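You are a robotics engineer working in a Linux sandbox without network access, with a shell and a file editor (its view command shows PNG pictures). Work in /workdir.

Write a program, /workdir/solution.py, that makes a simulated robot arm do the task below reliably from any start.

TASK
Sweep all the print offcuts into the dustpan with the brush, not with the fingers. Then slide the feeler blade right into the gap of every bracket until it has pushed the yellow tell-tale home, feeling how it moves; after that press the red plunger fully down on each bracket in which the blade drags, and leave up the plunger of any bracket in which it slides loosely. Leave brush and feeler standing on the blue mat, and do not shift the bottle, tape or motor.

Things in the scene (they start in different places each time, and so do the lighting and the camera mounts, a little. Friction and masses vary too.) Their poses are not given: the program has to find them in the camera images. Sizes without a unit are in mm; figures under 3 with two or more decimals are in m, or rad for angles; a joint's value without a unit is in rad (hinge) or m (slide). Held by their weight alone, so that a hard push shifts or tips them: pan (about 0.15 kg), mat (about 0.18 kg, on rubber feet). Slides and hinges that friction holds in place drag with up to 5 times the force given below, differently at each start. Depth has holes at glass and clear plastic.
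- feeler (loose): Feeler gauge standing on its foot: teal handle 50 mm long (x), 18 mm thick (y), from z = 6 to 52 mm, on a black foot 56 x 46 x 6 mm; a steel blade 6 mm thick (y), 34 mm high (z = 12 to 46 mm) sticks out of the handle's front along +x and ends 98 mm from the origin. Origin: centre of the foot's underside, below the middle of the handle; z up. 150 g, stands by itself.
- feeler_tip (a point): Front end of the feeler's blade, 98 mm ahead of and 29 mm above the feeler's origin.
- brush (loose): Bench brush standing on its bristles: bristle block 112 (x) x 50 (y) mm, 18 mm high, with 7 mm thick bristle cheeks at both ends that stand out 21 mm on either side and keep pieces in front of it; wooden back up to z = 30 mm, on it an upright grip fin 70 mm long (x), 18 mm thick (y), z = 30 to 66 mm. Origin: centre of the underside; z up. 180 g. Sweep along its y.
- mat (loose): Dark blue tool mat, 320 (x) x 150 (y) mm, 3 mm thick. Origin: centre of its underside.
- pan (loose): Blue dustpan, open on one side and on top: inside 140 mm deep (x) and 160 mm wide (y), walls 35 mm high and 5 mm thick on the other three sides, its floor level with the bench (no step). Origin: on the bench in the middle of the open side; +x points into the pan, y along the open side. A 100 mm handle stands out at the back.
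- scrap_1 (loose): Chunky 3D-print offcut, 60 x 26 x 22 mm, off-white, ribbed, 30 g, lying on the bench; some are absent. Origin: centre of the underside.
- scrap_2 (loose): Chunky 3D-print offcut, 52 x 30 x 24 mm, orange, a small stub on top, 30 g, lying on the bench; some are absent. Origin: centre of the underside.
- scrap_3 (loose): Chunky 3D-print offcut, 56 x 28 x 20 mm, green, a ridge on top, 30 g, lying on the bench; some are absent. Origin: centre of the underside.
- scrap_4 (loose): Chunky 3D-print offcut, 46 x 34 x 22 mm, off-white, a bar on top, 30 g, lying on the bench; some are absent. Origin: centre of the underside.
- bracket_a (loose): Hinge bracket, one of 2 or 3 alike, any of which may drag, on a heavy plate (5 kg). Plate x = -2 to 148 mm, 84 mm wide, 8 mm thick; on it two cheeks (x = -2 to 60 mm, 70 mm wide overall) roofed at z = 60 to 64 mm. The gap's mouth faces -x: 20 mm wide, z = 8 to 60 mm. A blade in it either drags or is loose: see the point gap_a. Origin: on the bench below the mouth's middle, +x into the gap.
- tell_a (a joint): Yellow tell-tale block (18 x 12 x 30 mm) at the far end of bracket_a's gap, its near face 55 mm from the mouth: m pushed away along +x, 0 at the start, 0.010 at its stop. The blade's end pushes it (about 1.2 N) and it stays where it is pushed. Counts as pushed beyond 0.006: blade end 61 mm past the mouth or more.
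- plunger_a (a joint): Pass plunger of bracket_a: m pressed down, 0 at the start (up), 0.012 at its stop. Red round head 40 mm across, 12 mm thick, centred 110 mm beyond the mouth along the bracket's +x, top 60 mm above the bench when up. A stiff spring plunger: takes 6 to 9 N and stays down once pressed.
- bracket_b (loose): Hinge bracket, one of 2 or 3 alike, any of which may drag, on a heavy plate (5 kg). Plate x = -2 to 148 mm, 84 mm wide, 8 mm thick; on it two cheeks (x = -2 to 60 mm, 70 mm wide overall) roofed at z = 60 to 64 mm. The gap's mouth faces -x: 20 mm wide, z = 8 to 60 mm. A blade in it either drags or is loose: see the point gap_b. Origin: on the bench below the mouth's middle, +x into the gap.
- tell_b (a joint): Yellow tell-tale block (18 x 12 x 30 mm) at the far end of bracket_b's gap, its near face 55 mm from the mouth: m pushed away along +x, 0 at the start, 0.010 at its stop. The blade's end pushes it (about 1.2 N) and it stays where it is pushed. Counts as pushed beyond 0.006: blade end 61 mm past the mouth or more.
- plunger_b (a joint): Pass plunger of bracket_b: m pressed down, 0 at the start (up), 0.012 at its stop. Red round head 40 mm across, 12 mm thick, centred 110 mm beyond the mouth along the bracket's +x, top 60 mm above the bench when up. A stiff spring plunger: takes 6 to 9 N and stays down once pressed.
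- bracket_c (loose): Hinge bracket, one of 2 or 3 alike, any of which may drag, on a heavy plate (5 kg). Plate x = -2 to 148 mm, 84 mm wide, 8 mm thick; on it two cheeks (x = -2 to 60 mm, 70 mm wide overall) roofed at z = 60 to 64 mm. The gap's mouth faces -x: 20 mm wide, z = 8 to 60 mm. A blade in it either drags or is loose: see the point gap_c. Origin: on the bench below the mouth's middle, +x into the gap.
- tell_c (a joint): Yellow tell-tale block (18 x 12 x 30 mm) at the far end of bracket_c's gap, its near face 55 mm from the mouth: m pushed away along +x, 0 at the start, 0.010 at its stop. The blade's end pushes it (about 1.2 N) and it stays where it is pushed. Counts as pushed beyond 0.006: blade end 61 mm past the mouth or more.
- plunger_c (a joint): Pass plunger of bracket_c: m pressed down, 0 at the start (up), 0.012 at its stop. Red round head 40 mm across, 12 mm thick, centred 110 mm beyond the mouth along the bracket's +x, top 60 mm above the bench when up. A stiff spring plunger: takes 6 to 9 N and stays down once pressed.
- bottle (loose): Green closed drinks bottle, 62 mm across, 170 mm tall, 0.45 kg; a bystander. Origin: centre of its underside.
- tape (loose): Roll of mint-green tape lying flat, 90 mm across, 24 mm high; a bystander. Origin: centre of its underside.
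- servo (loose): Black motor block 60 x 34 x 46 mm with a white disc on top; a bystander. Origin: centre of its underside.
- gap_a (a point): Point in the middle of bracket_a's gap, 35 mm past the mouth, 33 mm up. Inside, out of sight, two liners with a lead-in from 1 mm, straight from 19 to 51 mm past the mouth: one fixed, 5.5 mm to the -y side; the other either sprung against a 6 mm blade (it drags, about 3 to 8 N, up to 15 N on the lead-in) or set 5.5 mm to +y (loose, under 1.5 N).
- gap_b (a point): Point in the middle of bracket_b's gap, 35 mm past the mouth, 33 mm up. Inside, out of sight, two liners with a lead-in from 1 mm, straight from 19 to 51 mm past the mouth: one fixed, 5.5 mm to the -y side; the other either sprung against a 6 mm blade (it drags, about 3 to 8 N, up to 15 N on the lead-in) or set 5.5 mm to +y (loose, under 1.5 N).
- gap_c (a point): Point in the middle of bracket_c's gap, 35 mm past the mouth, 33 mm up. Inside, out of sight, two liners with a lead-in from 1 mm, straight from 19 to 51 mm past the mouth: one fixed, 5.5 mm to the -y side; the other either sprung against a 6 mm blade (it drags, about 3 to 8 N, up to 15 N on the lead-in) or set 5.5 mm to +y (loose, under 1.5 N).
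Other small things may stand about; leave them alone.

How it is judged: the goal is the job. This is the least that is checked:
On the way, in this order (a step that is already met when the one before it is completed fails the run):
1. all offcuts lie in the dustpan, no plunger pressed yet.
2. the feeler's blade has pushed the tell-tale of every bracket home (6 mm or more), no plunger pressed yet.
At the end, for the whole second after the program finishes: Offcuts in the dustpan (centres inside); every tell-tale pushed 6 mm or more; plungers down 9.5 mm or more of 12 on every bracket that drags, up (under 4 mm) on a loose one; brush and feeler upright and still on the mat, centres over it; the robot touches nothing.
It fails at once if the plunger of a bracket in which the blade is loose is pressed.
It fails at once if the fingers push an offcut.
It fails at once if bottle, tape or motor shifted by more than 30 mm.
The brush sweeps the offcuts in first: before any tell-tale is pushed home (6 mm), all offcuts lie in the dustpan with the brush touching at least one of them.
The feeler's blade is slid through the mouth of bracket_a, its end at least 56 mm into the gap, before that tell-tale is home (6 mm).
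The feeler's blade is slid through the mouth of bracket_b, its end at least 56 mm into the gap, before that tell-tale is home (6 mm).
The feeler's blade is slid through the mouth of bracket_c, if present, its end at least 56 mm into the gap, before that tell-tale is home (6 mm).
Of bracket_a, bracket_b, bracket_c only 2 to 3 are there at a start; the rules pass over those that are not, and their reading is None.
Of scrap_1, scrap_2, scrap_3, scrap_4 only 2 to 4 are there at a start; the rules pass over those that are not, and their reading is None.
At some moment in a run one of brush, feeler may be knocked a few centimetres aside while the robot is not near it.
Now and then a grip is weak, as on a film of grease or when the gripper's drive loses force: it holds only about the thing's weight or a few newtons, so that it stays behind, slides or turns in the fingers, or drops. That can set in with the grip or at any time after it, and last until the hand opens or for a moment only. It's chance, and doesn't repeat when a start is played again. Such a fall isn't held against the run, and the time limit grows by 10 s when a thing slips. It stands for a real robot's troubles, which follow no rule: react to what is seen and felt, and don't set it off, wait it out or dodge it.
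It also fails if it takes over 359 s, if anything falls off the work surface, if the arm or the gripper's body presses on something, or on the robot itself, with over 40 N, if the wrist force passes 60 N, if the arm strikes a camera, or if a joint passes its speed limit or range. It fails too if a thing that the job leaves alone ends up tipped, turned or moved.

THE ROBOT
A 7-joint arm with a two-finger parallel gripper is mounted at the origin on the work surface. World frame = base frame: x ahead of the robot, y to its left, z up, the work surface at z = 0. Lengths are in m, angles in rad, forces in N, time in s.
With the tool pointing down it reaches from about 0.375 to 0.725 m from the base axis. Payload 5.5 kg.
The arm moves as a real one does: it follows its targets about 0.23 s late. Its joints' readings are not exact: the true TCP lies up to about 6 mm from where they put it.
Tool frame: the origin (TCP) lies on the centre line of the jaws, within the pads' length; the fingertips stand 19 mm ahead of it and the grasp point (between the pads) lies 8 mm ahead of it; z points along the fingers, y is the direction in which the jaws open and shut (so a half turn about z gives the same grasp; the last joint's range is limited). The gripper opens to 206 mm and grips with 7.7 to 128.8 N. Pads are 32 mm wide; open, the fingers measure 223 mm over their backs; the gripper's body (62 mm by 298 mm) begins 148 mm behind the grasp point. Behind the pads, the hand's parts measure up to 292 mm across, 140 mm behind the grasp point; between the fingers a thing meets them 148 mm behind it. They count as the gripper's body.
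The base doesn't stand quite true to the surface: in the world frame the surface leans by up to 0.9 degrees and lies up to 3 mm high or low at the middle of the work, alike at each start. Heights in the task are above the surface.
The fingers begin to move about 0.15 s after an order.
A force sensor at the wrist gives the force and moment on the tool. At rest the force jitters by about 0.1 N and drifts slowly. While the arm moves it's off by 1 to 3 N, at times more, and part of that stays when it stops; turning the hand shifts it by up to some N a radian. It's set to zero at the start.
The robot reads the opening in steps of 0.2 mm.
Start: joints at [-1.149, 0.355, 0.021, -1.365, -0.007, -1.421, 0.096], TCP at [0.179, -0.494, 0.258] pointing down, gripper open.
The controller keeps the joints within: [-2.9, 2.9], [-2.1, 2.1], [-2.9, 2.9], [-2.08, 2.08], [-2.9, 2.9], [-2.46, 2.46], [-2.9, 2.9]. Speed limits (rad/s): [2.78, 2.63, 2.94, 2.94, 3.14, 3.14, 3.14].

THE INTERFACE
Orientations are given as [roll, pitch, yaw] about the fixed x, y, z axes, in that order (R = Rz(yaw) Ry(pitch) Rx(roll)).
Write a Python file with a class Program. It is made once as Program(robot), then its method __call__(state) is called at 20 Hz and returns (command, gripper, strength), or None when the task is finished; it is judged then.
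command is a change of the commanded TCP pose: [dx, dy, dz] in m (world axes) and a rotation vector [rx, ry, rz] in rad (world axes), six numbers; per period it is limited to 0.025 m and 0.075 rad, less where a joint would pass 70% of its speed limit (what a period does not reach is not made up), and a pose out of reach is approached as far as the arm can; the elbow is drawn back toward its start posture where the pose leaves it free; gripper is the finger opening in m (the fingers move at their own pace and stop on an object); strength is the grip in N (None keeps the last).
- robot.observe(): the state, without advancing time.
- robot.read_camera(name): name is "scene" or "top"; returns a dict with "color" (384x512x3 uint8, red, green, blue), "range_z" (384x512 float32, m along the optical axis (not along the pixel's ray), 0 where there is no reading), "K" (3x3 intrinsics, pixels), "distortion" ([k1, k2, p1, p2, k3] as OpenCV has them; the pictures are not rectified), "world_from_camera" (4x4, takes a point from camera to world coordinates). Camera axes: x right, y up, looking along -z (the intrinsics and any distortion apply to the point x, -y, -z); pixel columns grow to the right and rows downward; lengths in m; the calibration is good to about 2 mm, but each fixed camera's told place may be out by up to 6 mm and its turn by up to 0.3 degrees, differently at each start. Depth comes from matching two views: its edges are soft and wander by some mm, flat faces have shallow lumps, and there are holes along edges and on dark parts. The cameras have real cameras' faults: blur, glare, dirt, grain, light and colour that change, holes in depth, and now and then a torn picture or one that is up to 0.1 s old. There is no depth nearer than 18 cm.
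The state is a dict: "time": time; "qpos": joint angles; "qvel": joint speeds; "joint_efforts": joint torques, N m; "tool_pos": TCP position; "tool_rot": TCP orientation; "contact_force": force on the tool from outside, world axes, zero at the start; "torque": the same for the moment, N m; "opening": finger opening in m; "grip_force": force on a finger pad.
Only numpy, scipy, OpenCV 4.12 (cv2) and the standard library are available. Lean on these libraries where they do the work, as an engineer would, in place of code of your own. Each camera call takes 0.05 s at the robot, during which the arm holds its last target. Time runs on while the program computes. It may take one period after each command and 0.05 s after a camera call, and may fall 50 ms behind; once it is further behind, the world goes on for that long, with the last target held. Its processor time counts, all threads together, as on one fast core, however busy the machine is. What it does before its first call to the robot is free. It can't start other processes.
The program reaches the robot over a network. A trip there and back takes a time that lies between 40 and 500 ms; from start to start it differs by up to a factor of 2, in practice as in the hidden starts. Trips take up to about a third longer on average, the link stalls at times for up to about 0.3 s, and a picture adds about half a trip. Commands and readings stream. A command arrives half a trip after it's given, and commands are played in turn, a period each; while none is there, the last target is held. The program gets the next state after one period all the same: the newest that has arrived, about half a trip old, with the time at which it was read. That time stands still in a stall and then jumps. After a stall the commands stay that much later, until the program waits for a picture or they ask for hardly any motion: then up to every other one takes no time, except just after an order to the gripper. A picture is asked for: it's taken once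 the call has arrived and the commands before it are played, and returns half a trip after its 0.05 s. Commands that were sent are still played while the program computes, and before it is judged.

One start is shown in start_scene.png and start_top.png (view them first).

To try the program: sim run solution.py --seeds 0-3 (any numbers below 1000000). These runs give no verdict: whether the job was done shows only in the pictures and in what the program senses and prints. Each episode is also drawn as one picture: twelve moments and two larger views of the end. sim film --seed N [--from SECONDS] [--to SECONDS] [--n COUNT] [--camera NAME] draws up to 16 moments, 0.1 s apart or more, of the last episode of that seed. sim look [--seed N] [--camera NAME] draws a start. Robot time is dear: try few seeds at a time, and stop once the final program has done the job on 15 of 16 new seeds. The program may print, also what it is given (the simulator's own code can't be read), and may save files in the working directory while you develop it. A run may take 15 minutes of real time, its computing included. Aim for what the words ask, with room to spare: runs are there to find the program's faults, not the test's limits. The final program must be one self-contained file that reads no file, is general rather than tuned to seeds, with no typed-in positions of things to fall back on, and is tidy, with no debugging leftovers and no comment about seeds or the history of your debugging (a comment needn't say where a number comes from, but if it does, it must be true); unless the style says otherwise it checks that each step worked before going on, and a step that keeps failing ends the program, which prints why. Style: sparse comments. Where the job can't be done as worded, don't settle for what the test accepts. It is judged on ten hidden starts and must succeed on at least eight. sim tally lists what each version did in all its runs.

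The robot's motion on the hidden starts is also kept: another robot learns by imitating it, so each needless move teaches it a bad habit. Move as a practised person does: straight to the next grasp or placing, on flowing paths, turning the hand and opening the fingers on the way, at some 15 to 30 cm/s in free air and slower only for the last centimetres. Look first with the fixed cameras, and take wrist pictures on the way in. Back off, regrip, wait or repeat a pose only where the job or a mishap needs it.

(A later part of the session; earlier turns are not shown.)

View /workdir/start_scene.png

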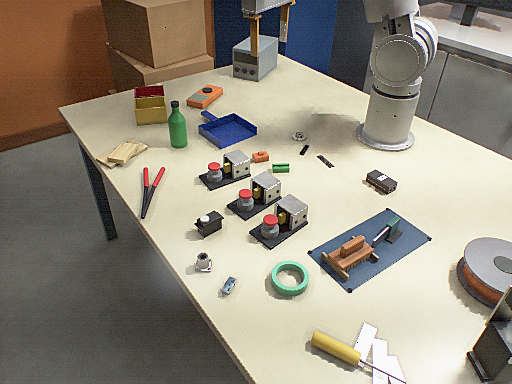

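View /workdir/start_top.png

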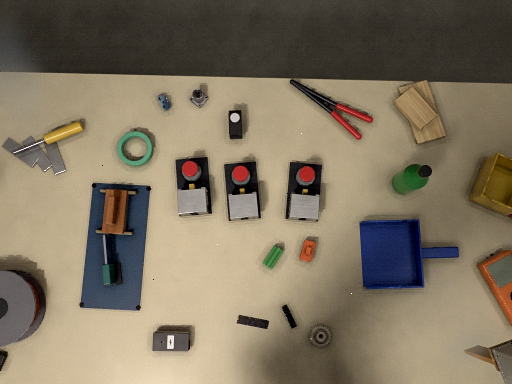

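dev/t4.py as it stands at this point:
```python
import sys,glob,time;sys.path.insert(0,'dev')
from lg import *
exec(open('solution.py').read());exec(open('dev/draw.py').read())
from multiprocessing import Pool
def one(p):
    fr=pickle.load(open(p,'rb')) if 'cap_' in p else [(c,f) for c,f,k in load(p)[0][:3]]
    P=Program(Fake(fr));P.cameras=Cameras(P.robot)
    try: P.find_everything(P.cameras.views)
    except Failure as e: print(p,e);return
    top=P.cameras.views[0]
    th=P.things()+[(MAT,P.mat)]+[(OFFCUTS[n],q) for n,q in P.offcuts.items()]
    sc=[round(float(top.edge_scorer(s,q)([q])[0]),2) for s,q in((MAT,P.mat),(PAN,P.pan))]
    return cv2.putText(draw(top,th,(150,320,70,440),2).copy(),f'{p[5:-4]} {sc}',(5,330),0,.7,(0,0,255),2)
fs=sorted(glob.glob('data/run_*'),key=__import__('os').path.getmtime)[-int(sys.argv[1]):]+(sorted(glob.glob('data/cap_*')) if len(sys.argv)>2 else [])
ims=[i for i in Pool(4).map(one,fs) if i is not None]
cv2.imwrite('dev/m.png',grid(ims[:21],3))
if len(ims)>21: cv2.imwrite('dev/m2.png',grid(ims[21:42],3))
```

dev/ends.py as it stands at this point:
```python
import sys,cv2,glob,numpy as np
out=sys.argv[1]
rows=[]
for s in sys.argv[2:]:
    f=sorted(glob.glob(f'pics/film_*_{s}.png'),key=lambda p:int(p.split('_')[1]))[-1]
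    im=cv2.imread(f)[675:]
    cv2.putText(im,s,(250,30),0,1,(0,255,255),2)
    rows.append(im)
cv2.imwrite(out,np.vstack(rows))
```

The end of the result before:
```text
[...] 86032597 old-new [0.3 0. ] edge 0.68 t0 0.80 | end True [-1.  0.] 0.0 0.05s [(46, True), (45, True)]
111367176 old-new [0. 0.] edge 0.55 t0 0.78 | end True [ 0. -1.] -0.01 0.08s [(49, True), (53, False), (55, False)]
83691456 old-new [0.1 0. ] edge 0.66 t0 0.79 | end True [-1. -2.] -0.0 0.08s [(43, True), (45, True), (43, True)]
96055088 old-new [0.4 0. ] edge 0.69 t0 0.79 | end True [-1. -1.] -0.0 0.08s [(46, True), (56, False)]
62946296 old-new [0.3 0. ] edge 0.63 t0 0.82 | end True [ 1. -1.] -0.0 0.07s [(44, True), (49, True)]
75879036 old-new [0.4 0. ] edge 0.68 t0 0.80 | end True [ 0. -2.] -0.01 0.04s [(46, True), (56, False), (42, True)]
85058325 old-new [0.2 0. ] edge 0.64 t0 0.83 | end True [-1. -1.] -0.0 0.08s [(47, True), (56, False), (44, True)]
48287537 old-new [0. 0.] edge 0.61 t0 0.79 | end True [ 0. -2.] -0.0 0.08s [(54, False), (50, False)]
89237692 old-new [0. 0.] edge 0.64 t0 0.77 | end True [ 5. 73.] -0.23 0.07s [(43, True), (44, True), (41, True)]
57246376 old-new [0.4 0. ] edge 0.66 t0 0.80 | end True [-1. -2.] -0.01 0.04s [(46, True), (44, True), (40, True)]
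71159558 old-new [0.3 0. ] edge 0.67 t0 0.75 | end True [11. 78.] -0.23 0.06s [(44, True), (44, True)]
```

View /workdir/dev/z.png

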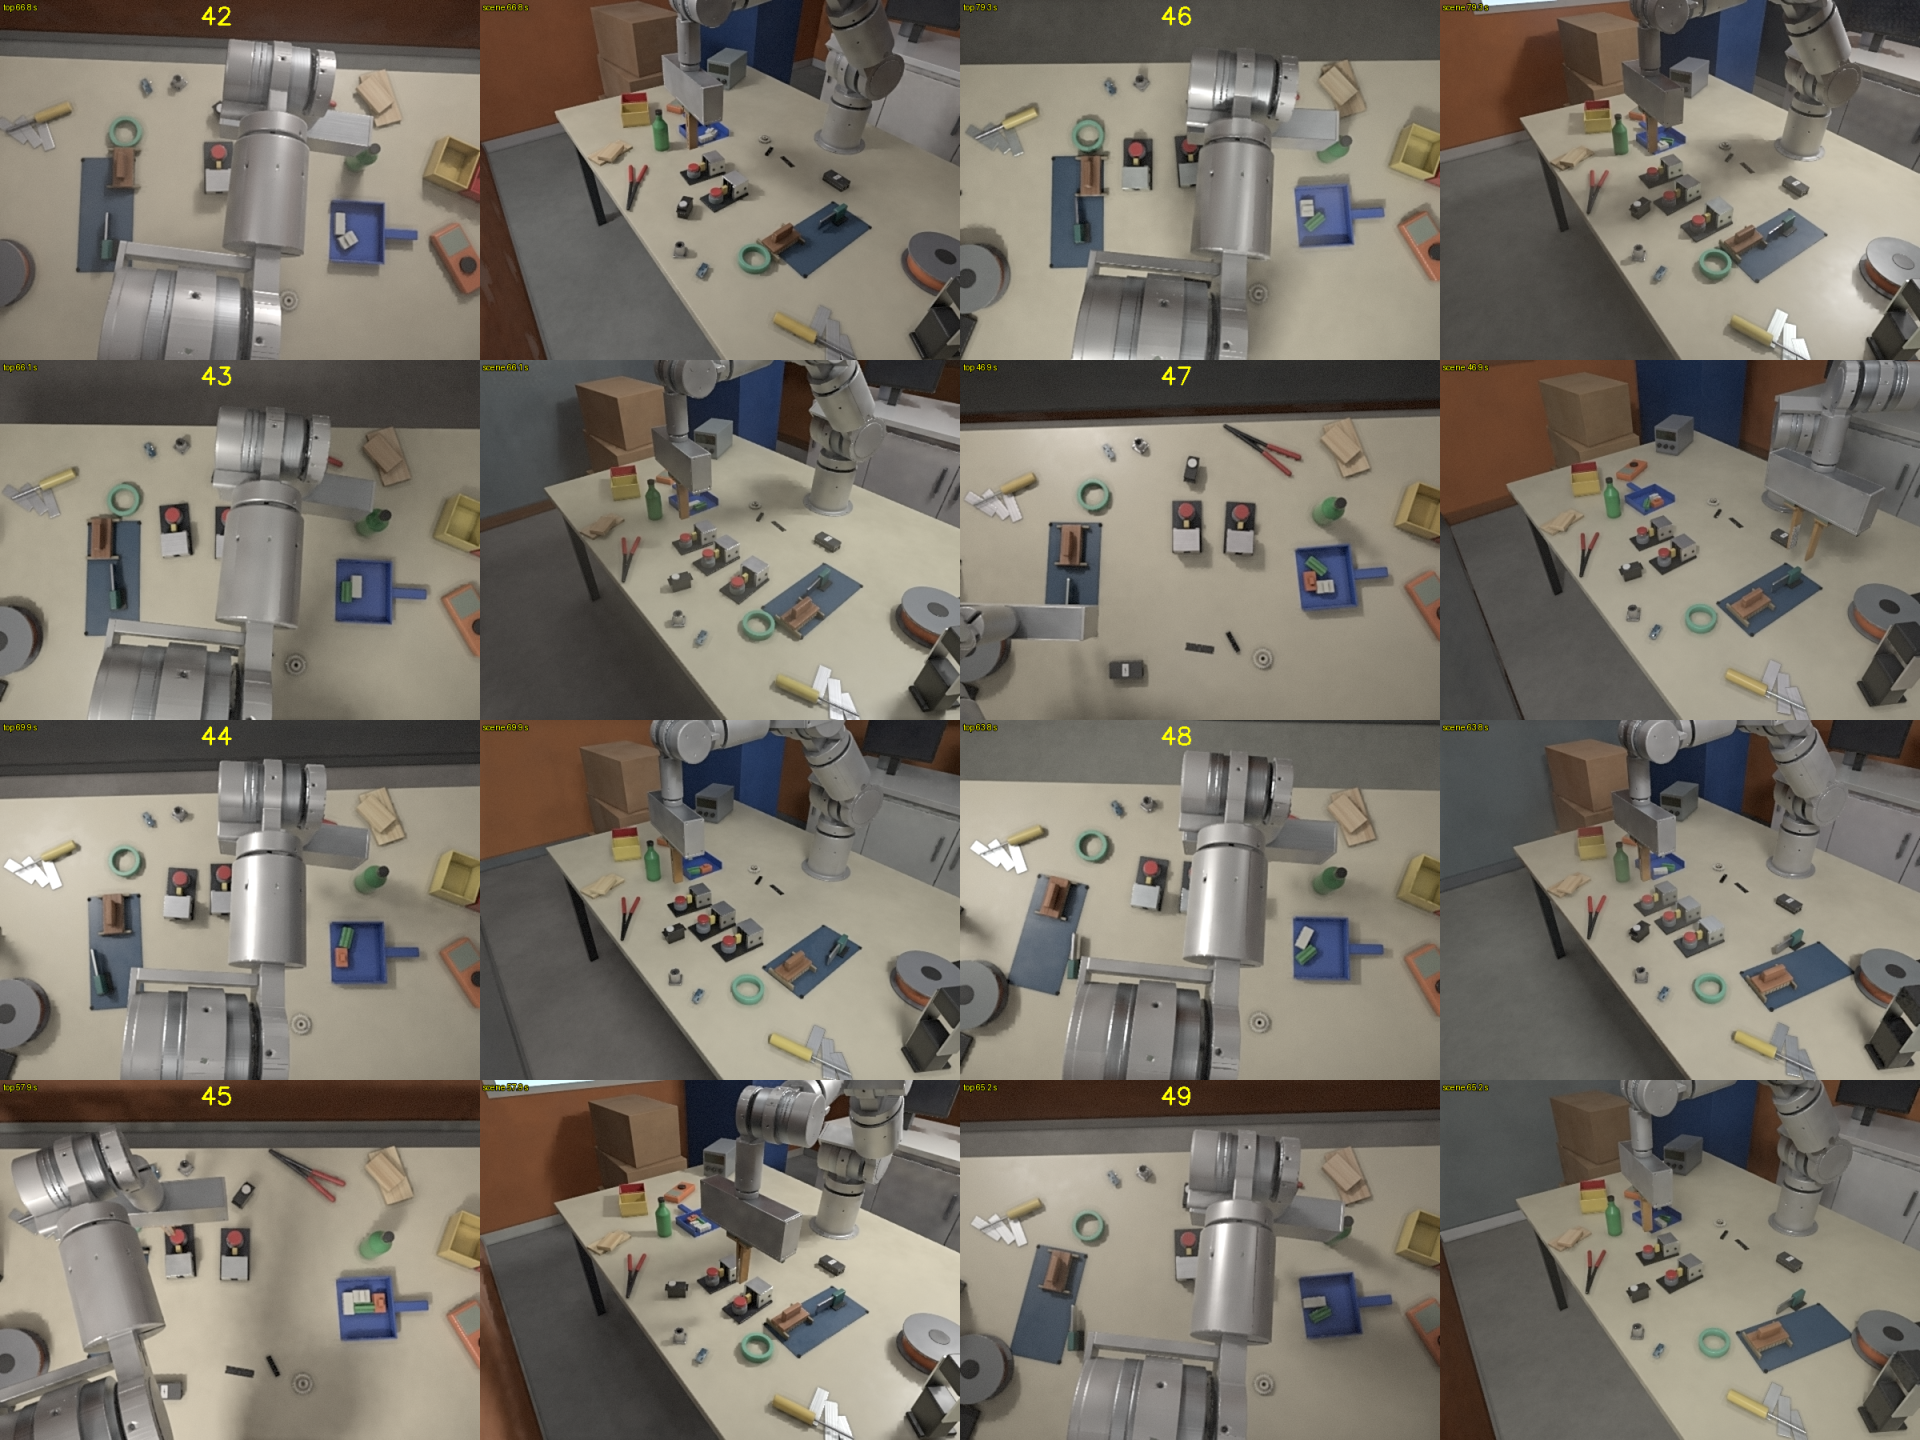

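```bash
cd /workdir && python3 dev/t4.py 0 caps 2>&1 | tail -5; sim run solution.py --seeds 113 2>&1 | tail -12; python3 dev/ends.py dev/e1.png 113
```

View /workdir/dev/e1.png

```text
seed 113: ran (63.24 s, 0.9 s of it while the program computed)
  peaks (forces smoothed over 0.04 s; joint_speed as a share of its limit): {'wrist_N': 28.03, 'joint_speed': 0.29}
  printed:
    Bracket 1 drags.
    Bracket 2 drags.
    Bracket 3 drags.
    Done.
seed 113 drawn, picture: /workdir/pics/film_80_113.png
1 run
```

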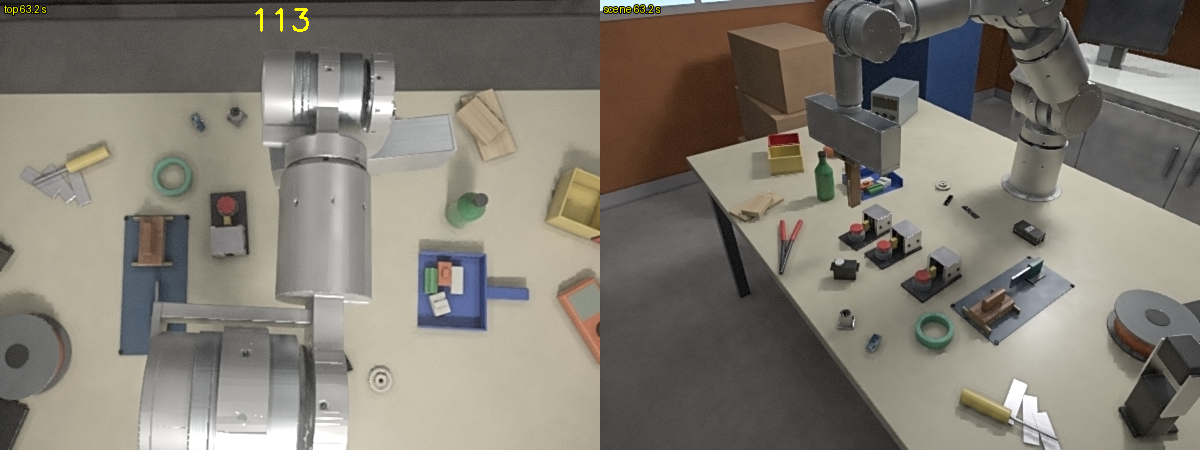

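```bash
cd /workdir && python3 - <<'E'
import ast,re,collections
s=open('solution.py').read();t=ast.parse(s)
words=collections.Counter(re.findall(r'\w+',s))
names={n.name for n in ast.walk(t) if isinstance(n,(ast.FunctionDef,ast.ClassDef))}|{n.id for n in ast.walk(t) if isinstance(n,ast.Name)}|{n.attr for n in ast.walk(t) if isinstance(n,ast.Attribute) and isinstance(n.ctx,ast.Store)}|{a.arg for a in ast.walk(t) if isinstance(a,ast.arg)}
import builtins
print('used once:',[n for n in names if words[n]==1 and not hasattr(builtins,n)])
print('long:',[i+1 for i,l in enumerate(s.split('\n')) if len(l)>120])
E
grep -nE 'print\(|open\(|seed[^s]' solution.py; md5sum solution.py; sim run solution.py --seeds 200-207 2>&1 | grep -v drawn; python3 dev/ends.py dev/e1.png 200 201 202 203; python3 dev/ends.py dev/e2.png 204 205 206 207
```

View /workdir/dev/e1.png

View /workdir/dev/e2.png

```text
used once: ['Program', '__call__']
long: []
482:def footprint(shape, boxes):
494:    parts = [footprint(OFFCUTS[name], [0]) for name in offcuts]
495:    parts += [footprint(PAN, [0, 1, 2]), footprint(BRUSH, [0, 2, 3])] + [footprint(BRACKET, [0])] * len(brackets)
795:            print(f"Stopped: {reason}.")
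816:        print("Done.")
917:                print(f"Taking the {tool.name} again: {mishap}.")
1003:        yield from self.await_open()
1006:    def await_open(self):
1020:        yield from self.await_open()
1120:            print(f"Bracket {index + 1} {'drags' if verdict else 'is loose'}.")
1128:                print(f"The tell-tale of bracket {index + 1} is not home.")
1238:                    print(f"The {tool.name} does not stand well on the mat.")
429959a26aaac152e682ecc0e1ff768d  solution.py
seed 200: ran (65.88 s, 1.24 s of it while the program computed)
  peaks (forces smoothed over 0.04 s; joint_speed as a share of its limit): {'wrist_N': 27.27, 'joint_speed': 0.28}
  printed:
    Bracket 1 drags.
    Bracket 2 drags.
    Bracket 3 drags.
    Done.
seed 201: ran (71.13 s, 0.64 s of it while the program computed)
  peaks (forces smoothed over 0.04 s; joint_speed as a share of its limit): {'wrist_N': 33.09, 'joint_speed': 0.35}
  printed:
    Taking the feeler again: it has sunk in the fingers.
    Taking the feeler again: the blade jammed.
    Bracket 1 drags.
    Bracket 2 drags.
    Done.
seed 202: ran (64.13 s, 0.93 s of it while the program computed)
  peaks (forces smoothed over 0.04 s; joint_speed as a share of its limit): {'wrist_N': 25.06, 'joint_speed': 0.29}
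  printed:
    Bracket 1 drags.
    Bracket 2 drags.
    Bracket 3 drags.
    Done.
seed 203: ran (48.41 s, 0.91 s of it while the program computed)
  peaks (forces smoothed over 0.04 s; joint_speed as a share of its limit): {'wrist_N': 30.5, 'joint_speed': 0.29}
  printed:
    Bracket 1 is loose.
    Bracket 2 drags.
    Done.
seed 204: ran (60.68 s, 0.78 s of it while the program computed)
  peaks (forces smoothed over 0.04 s; joint_speed as a share of its limit): {'wrist_N': 25.62, 'joint_speed': 0.29}
  printed:
    Bracket 1 drags.
    Bracket 2 drags.
    Bracket 3 drags.
    Done.
seed 205: ran (48.34 s, 1.13 s of it while the program computed)
  peaks (forces smoothed over 0.04 s; joint_speed as a share of its limit): {'wrist_N': 28.62, 'joint_speed': 0.32}
  printed:
    Bracket 1 is loose.
    Bracket 2 drags.
    Done.
seed 206: ran (49.66 s, 0.78 s of it while the program computed)
  peaks (forces smoothed over 0.04 s; joint_speed as a share of its limit): {'wrist_N': 28.09, 'joint_speed': 0.28}
  printed:
    Bracket 1 drags.
    Bracket 2 drags.
    Done.
seed 207: ran (60.04 s, 0.69 s of it while the program computed)
  peaks (forces smoothed over 0.04 s; joint_speed as a share of its limit): {'wrist_N': 26.28, 'joint_speed': 0.25}
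  printed:
    Bracket 1 drags.
    Bracket 2 drags.
    Bracket 3 drags.
    Done.
8 run
```

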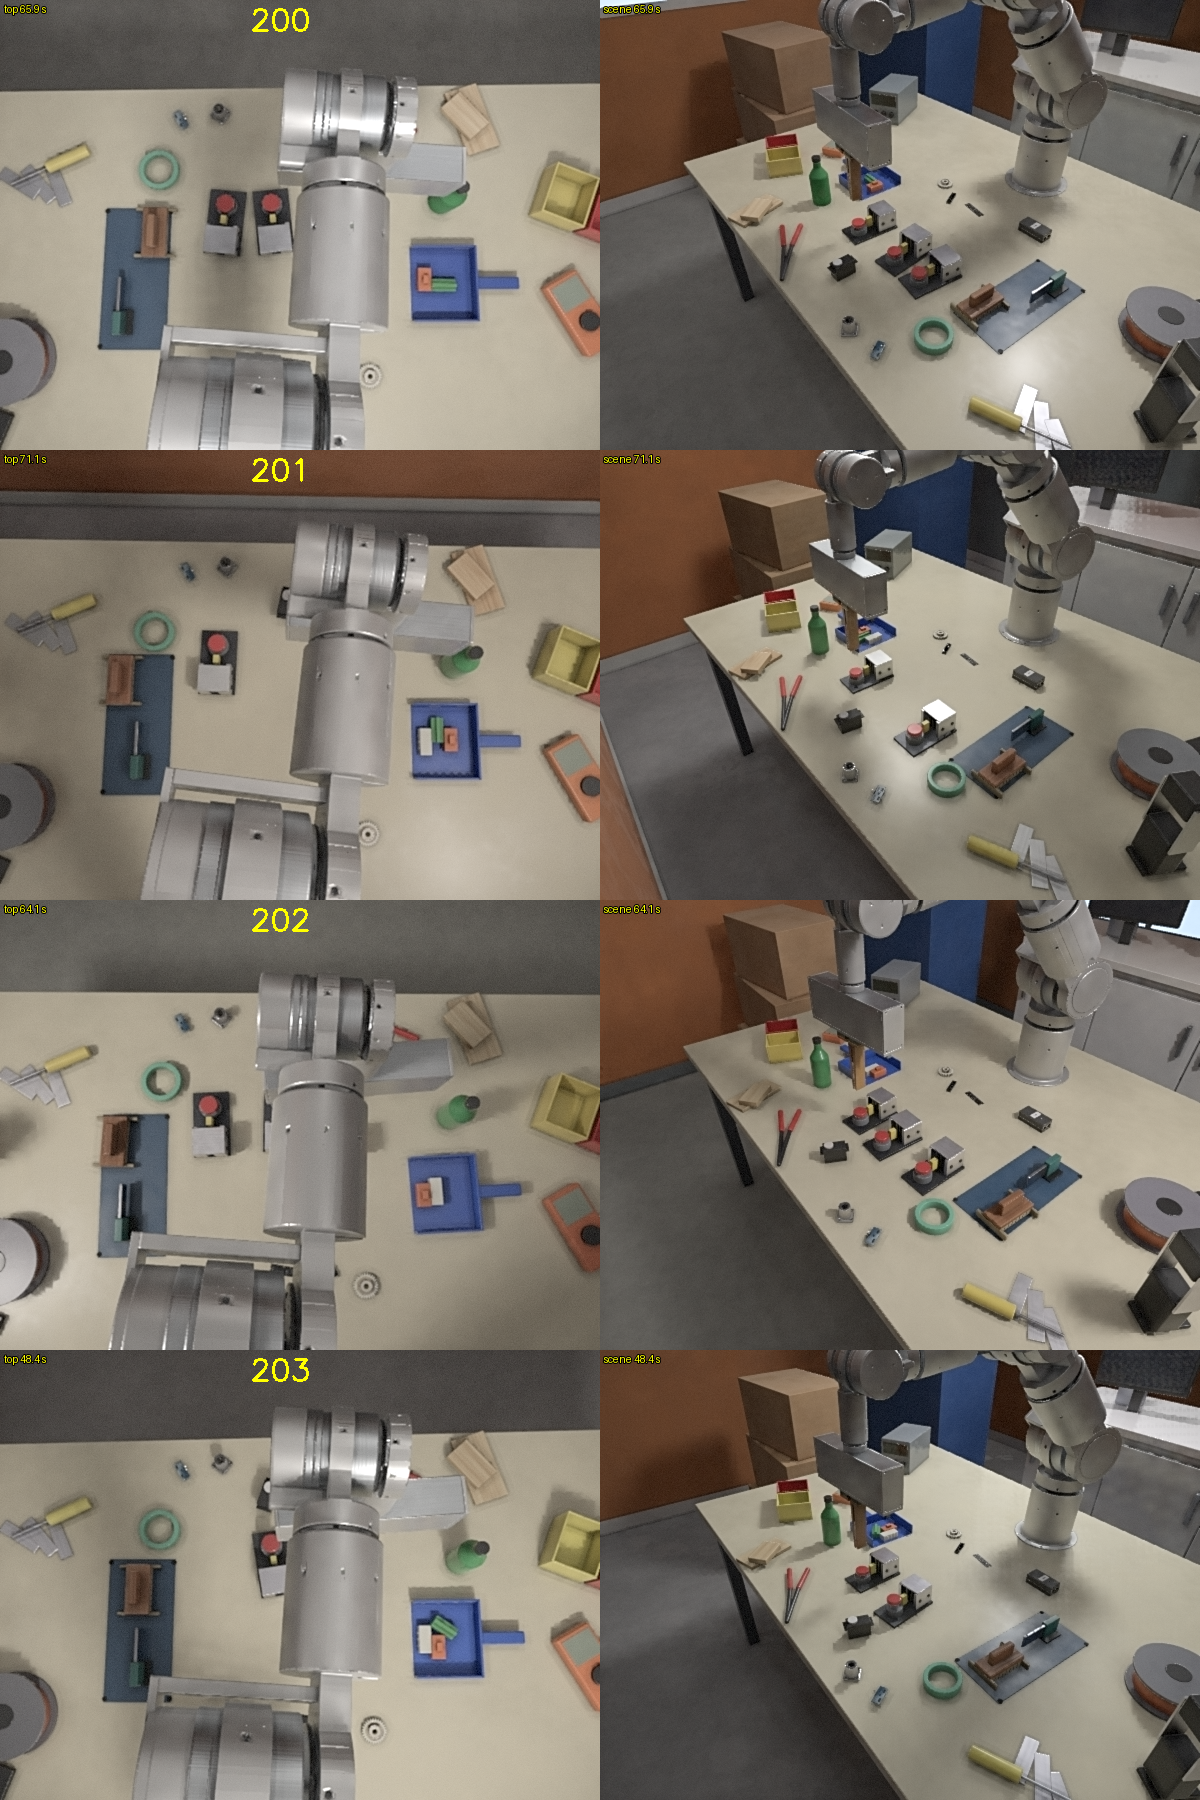

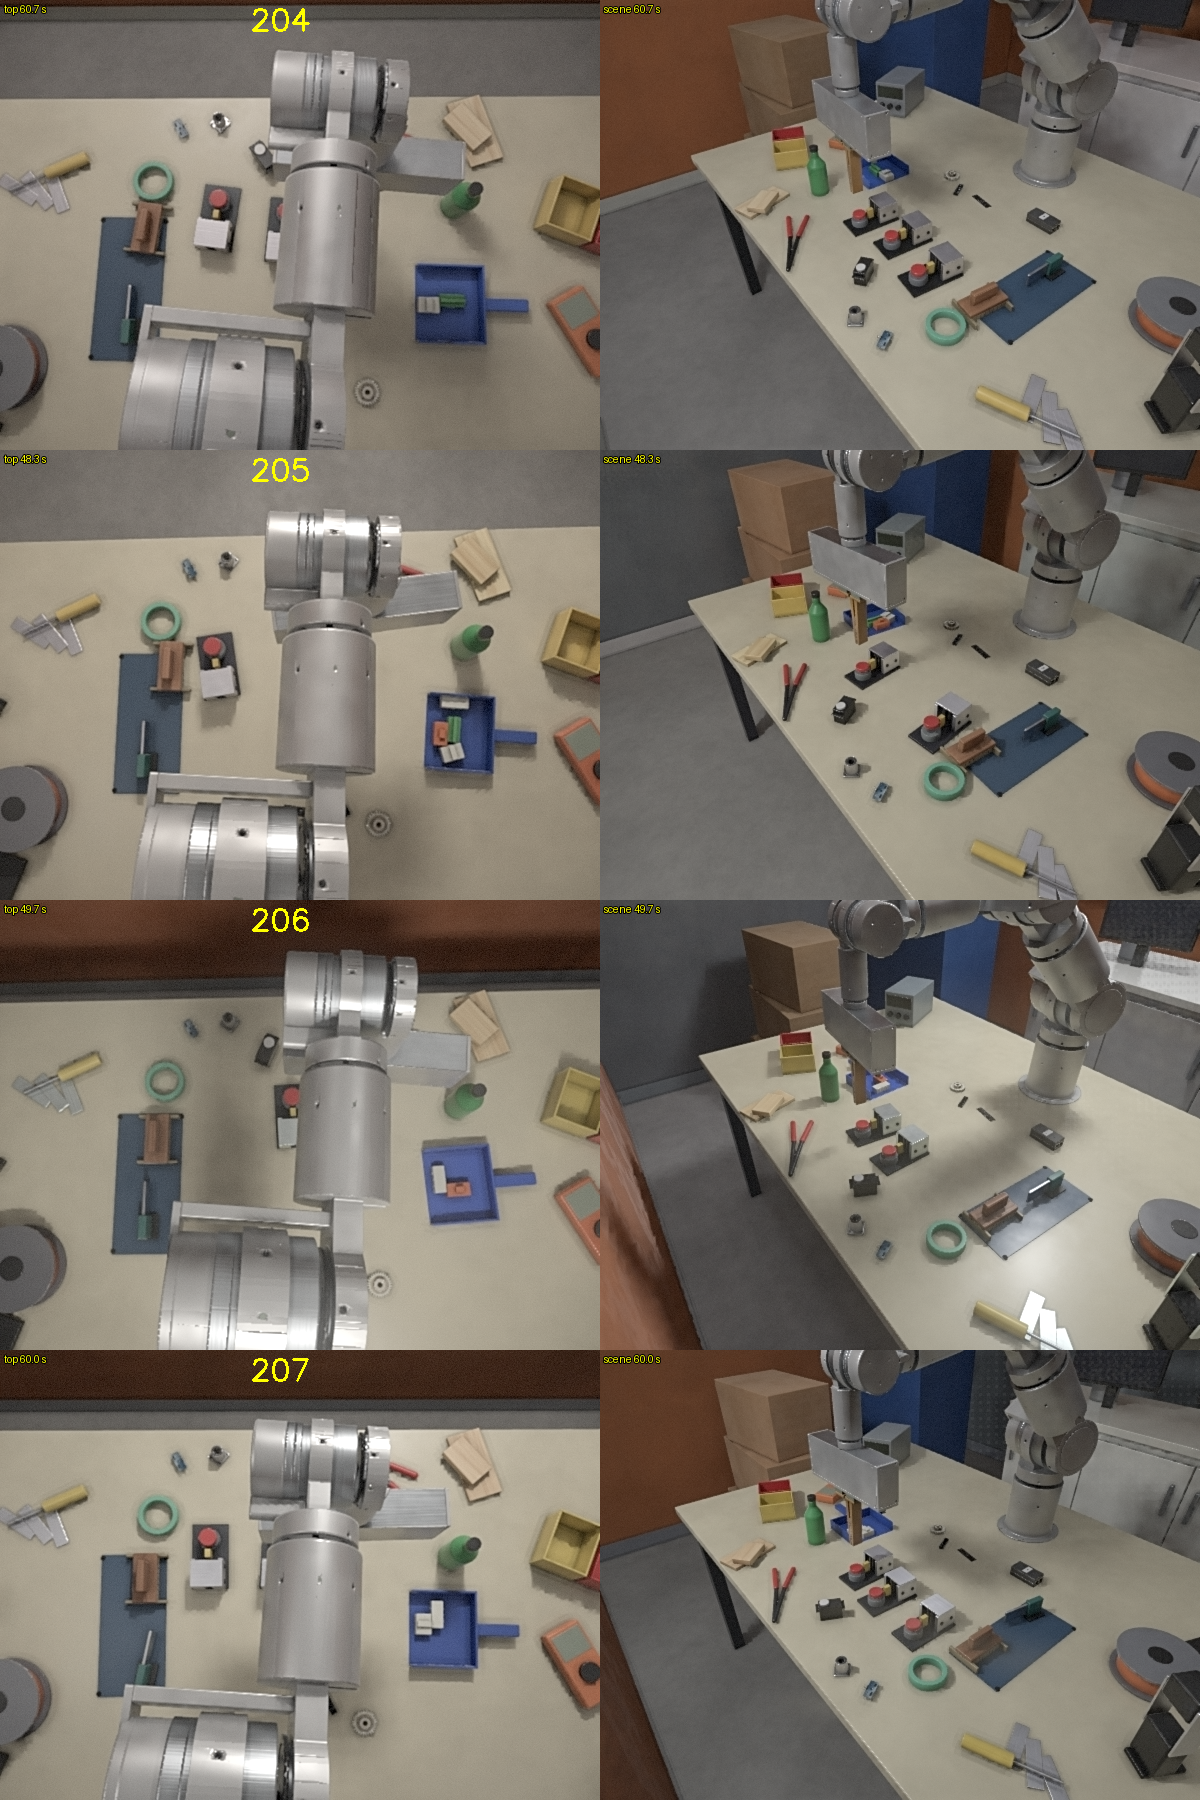

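```bash
cd /workdir && python3 - <<'E'
import cv2,glob,numpy as np
rows=[]
for s in range(200,208):
    im=cv2.imread(glob.glob(f'pics/film_*_{s}.png')[0])
    t=[cv2.resize(im[225*(k//4):225*(k//4)+225,300*(k%4):300*(k%4)+300][115:190,145:255],None,fx=1.7,fy=1.7,interpolation=cv2.INTER_CUBIC) for k in (0,3,4,5,6,8,9,11)]
    r=np.hstack(t);cv2.putText(r,str(s),(2,15),0,.55,(0,255,255),2);rows.append(r)
cv2.imwrite('dev/z.png',np.vstack(rows))
E
sim run dev/logged.py --seeds 202,207 2>&1 | grep -v drawn
```

View /workdir/dev/z.png

```text
seed 202: ran (63.71 s, 0.72 s of it while the program computed)
  peaks (forces smoothed over 0.04 s; joint_speed as a share of its limit): {'wrist_N': 24.53, 'joint_speed': 0.29}
  printed:
    log 74686804
      in/out [[8.4, -0.9], [11.7, 3.0]] stop [67.3 16.6] True
    Bracket 1 drags.
      in/out [[9.0, -2.0], [11.2, 4.0]] stop [66.5 16.7] True
    Bracket 2 drags.
      in/out [[8.5, -1.6], [7.8, -3.9]] stop [65.1 16.3] True
    Bracket 3 drags.
      tell 83.0
      tell 83.0
      tell 83.0
    Done.
seed 207: ran (63.6 s, 0.75 s of it while the program computed)
  peaks (forces smoothed over 0.04 s; joint_speed as a share of its limit): {'wrist_N': 27.32, 'joint_speed': 0.26}
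  printed:
    log 74401350
    Taking the brush again: it slipped in the fingers.
      in/out [[13.2, 1.8], [13.0, 2.7]] stop [60.8 21.5] True
    Bracket 1 drags.
      in/out [[11.7, 0.6], [14.2, 2.5]] stop [59.9 20. ] True
    Bracket 2 drags.
      in/out [[11.2, -1.1], [12.2, 0.2]] stop [57.3 19.9] True
    Bracket 3 drags.
      tell 83.5
      tell 83.5
      tell 81.5
    Done.
2 run
```

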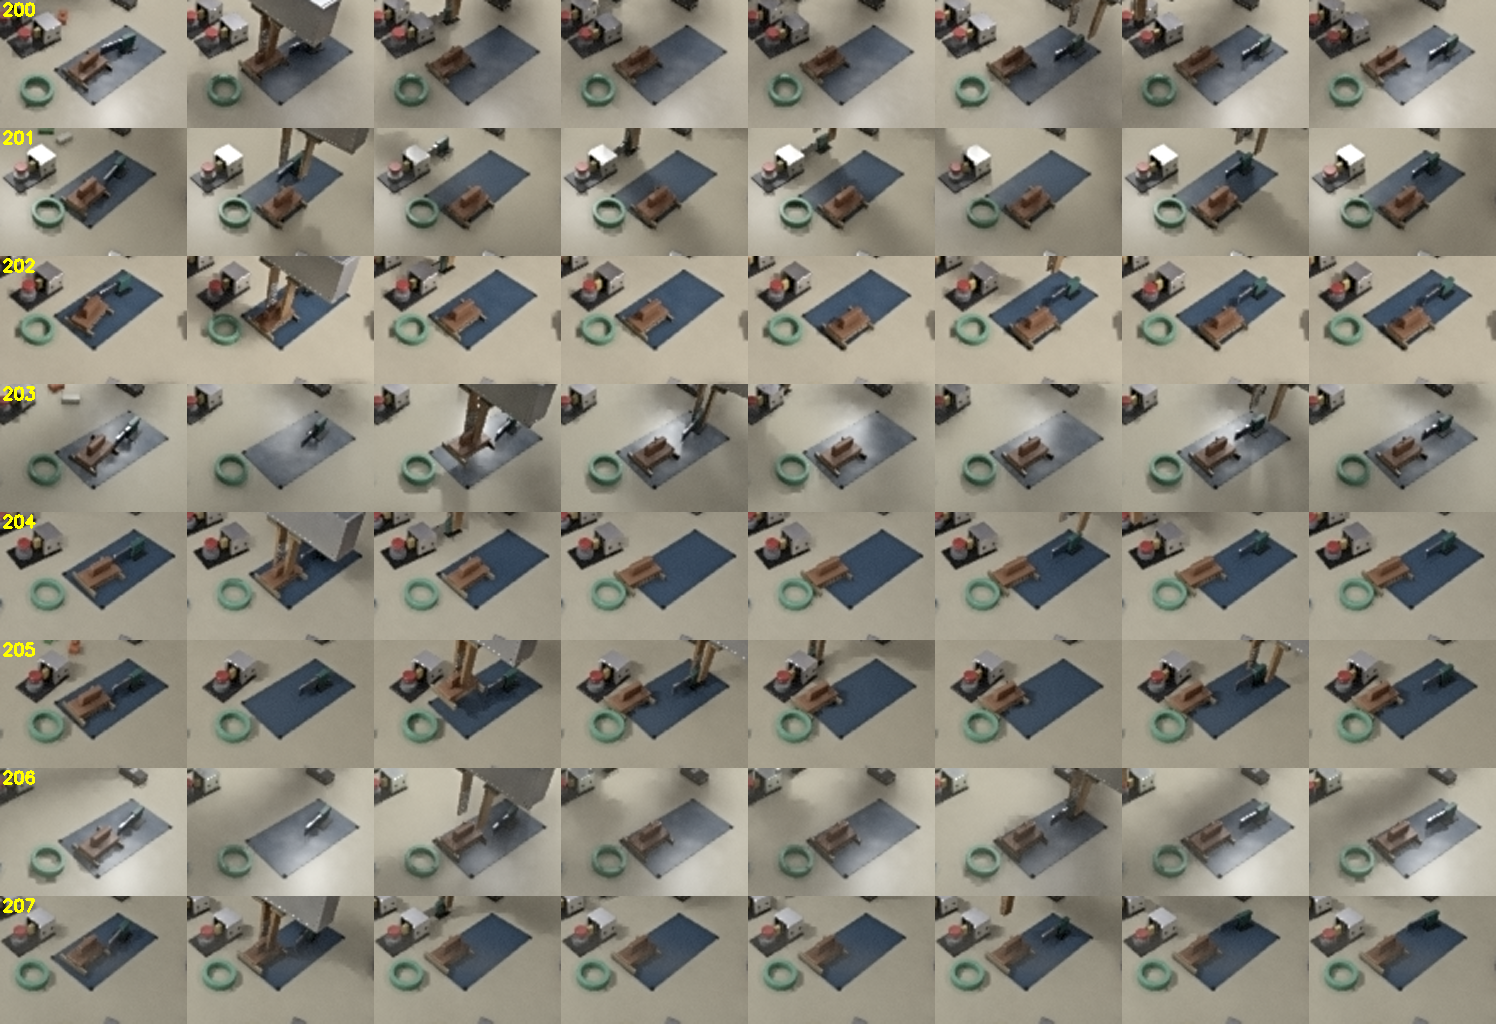

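```bash
cd /workdir && sim run solution.py --seeds 208-215 2>&1 | grep -v drawn; python3 dev/ends.py dev/e1.png 208 209 210 211; python3 dev/ends.py dev/e2.png 212 213 214 215; sim tally | tail -4; md5sum solution.py
```

View /workdir/dev/e1.png

View /workdir/dev/e2.png

```text
seed 208: ran (45.83 s, 0.88 s of it while the program computed)
  peaks (forces smoothed over 0.04 s; joint_speed as a share of its limit): {'wrist_N': 17.82, 'joint_speed': 0.3}
  printed:
    Bracket 1 is loose.
    Bracket 2 is loose.
    The brush does not stand well on the mat.
    Done.
seed 209: ran (53.59 s, 0.87 s of it while the program computed)
  peaks (forces smoothed over 0.04 s; joint_speed as a share of its limit): {'wrist_N': 28.58, 'joint_speed': 0.29}
  printed:
    Bracket 1 is loose.
    Bracket 2 is loose.
    Bracket 3 drags.
    Done.
seed 210: ran (53.28 s, 0.88 s of it while the program computed)
  peaks (forces smoothed over 0.04 s; joint_speed as a share of its limit): {'wrist_N': 34.24, 'joint_speed': 0.29}
  printed:
    Bracket 1 is loose.
    Bracket 2 drags.
    Bracket 3 is loose.
    Done.
seed 211: ran (63.33 s, 0.87 s of it while the program computed)
  peaks (forces smoothed over 0.04 s; joint_speed as a share of its limit): {'wrist_N': 29.41, 'joint_speed': 0.28}
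  printed:
    Bracket 1 drags.
    Bracket 2 drags.
    Bracket 3 drags.
    Done.
seed 212: ran (46.45 s, 0.78 s of it while the program computed)
  peaks (forces smoothed over 0.04 s; joint_speed as a share of its limit): {'wrist_N': 27.85, 'joint_speed': 0.27}
  printed:
    Bracket 1 is loose.
    Bracket 2 drags.
    Done.
seed 213: ran (45.58 s, 0.78 s of it while the program computed)
  peaks (forces smoothed over 0.04 s; joint_speed as a share of its limit): {'wrist_N': 28.03, 'joint_speed': 0.26}
  printed:
    Bracket 1 is loose.
    Bracket 2 drags.
    Done.
seed 214: ran (46.59 s, 1.79 s of it while the program computed)
  peaks (forces smoothed over 0.04 s; joint_speed as a share of its limit): {'wrist_N': 33.23, 'joint_speed': 0.26}
  printed:
    Bracket 1 is loose.
    Bracket 2 drags.
    Done.
seed 215: ran (44.17 s, 0.64 s of it while the program computed)
  peaks (forces smoothed over 0.04 s; joint_speed as a share of its limit): {'wrist_N': 26.51, 'joint_speed': 0.3}
  printed:
    Bracket 1 drags.
    Bracket 2 is loose.
    Done.
8 run
version 10, dev/injected.py: 8 runs, on seeds 42-49; peak wrist force 44 N, highest fall 49 mm, largest shift of a thing to be left alone 7 mm
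version 11, solution.py: 16 runs, on seeds 100-115; peak wrist force 35 N, highest fall 0 mm, largest shift of a thing to be left alone 0 mm
version 12, solution.py as it stands: 17 runs, on seeds 113,200-215; peak wrist force 34 N, highest fall 1 mm, largest shift of a thing to be left alone 0 mm
version 13, dev/logged.py: 2 runs, on seeds 202,207; peak wrist force 27 N, highest fall 0 mm, largest shift of a thing to be left alone 0 mm
429959a26aaac152e682ecc0e1ff768d  solution.py
```

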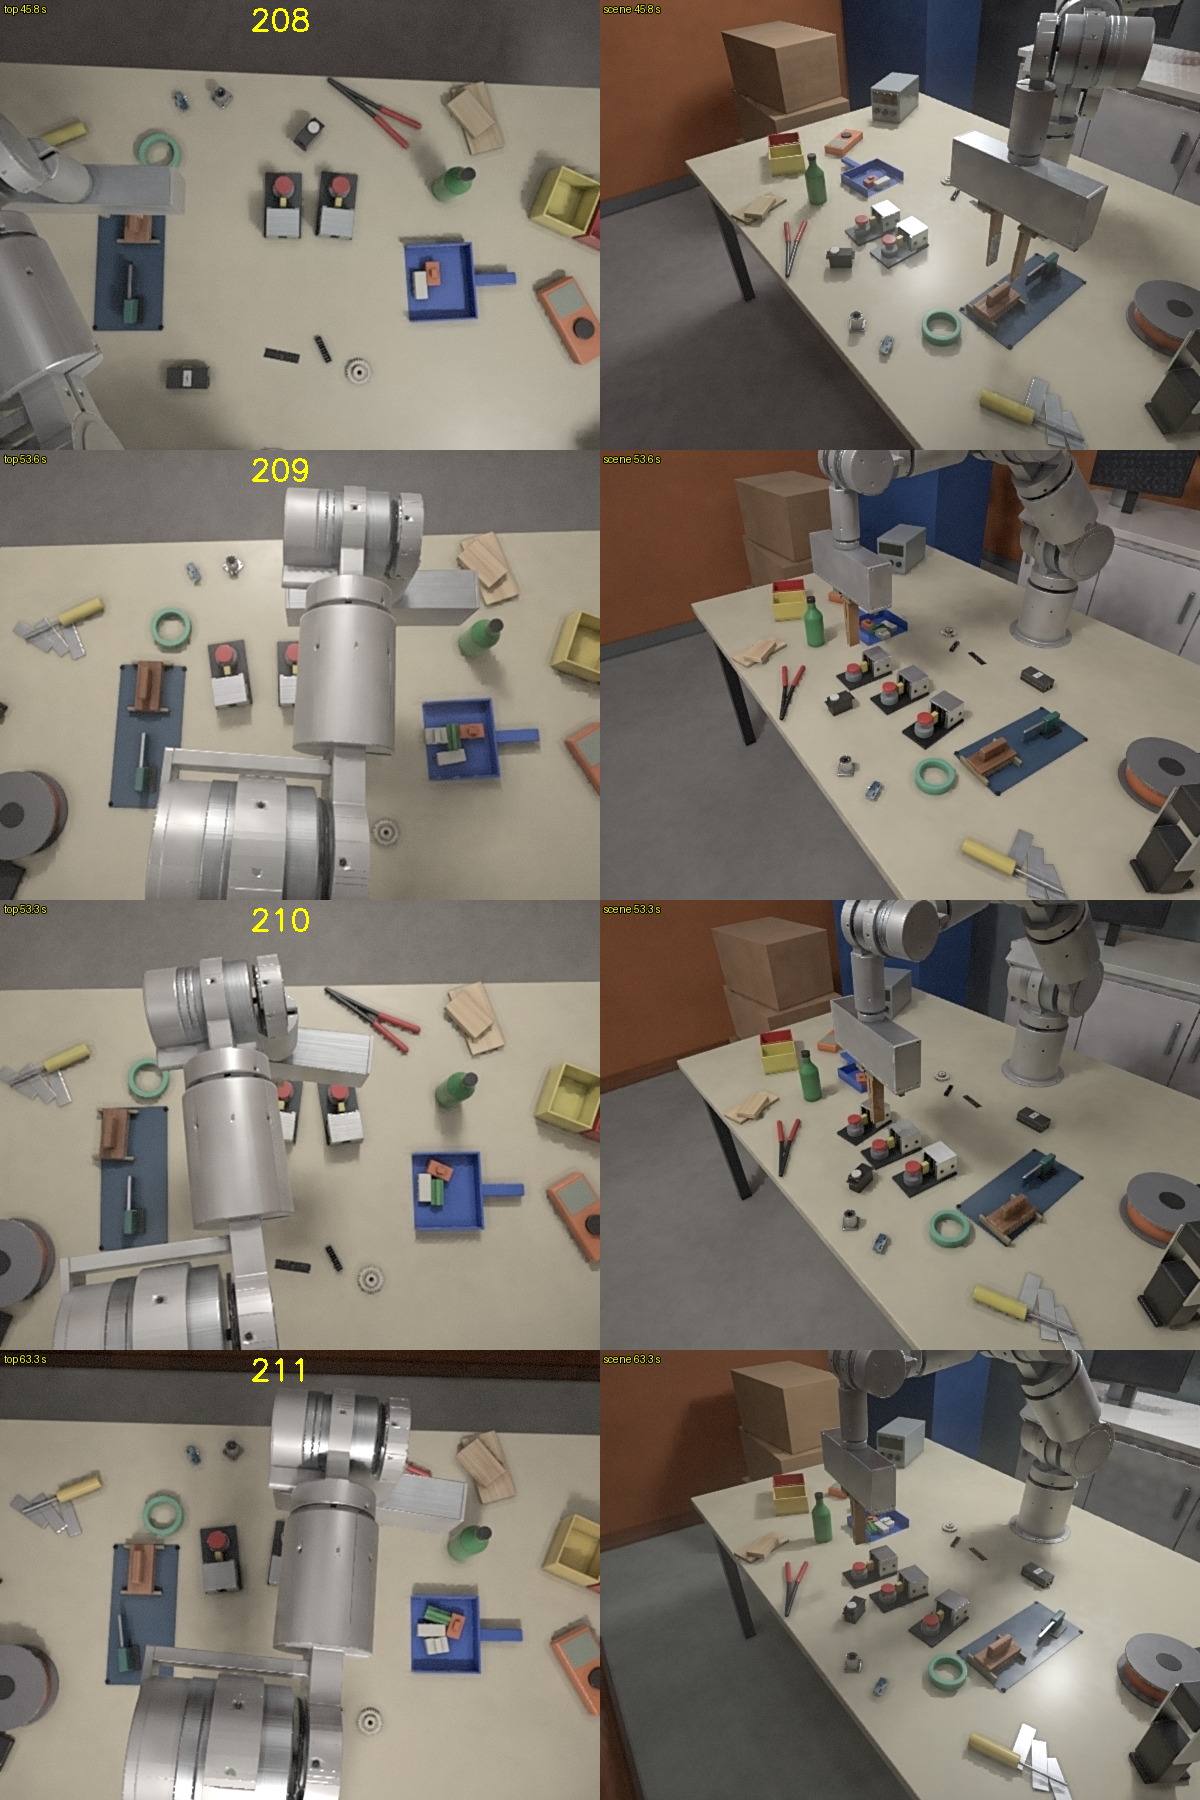

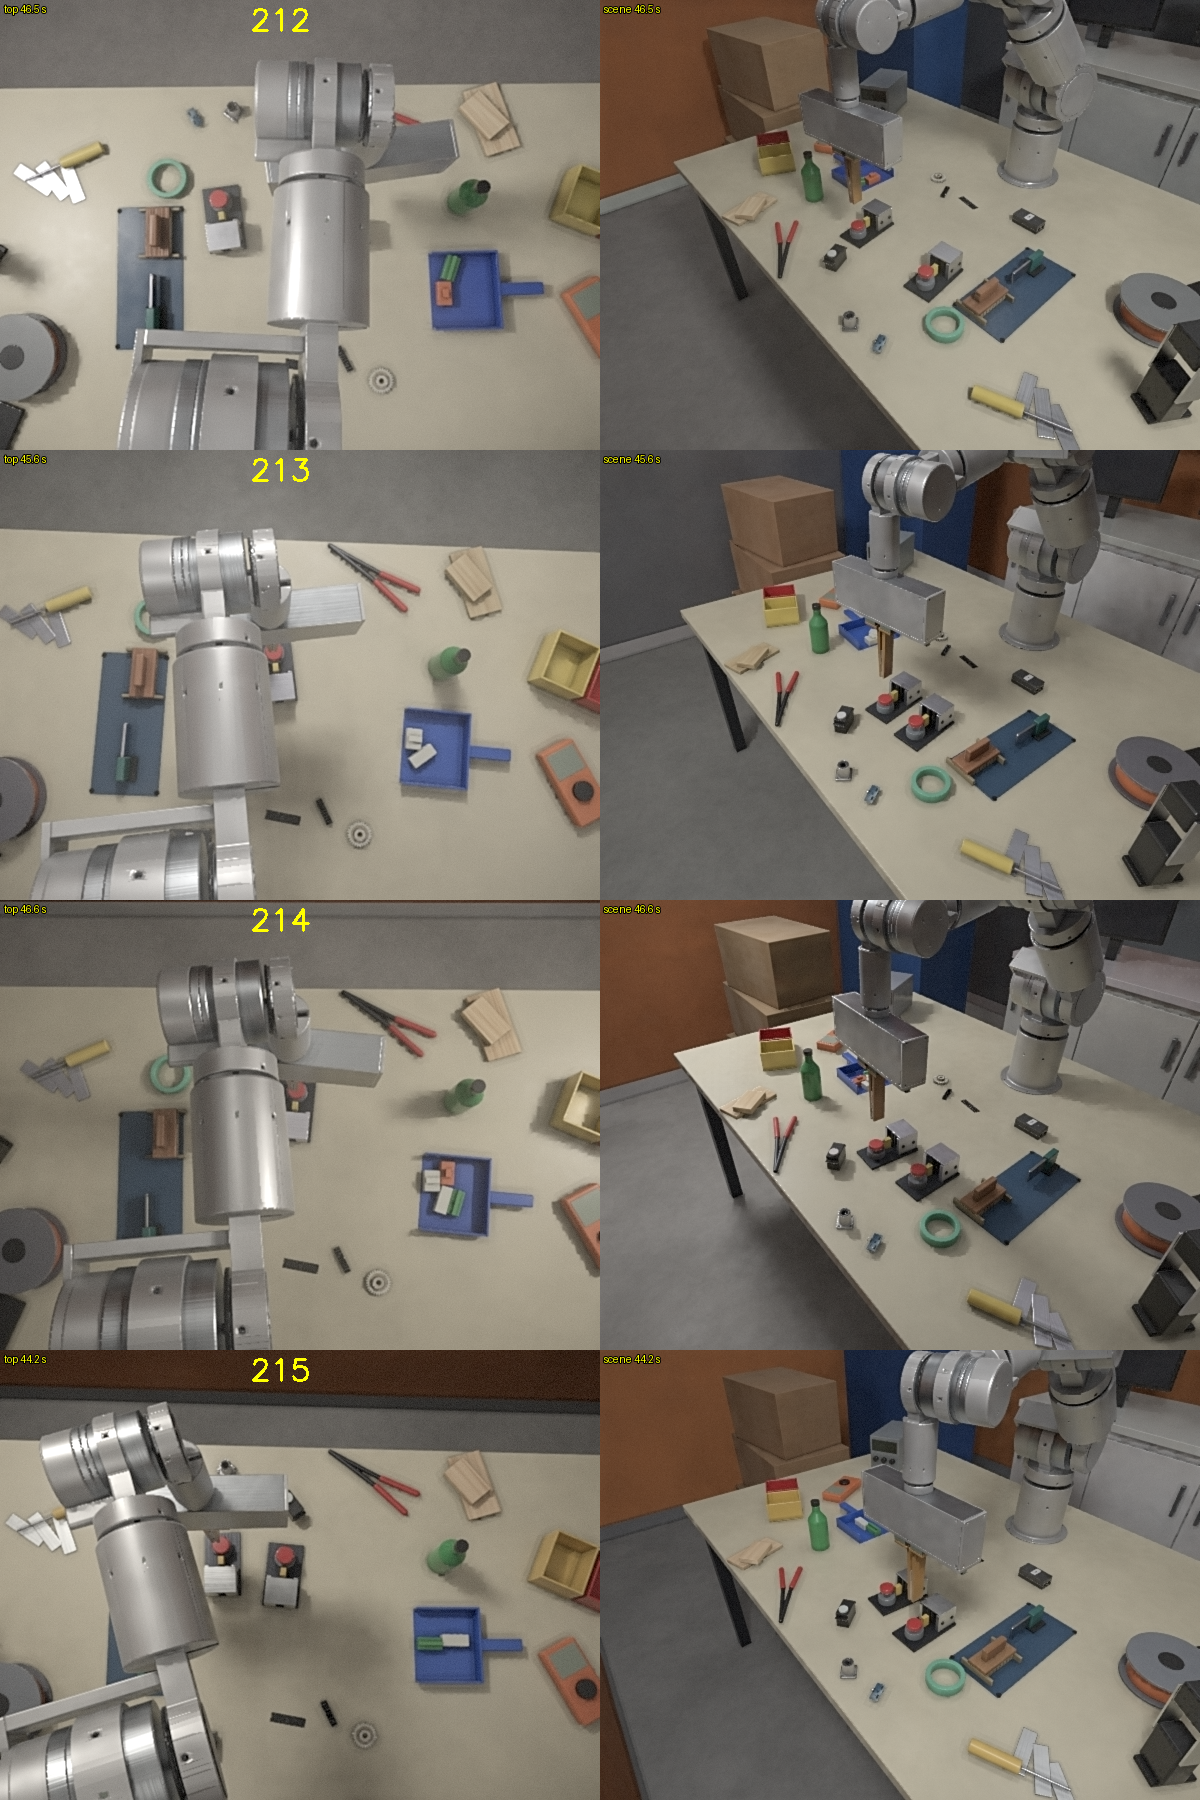

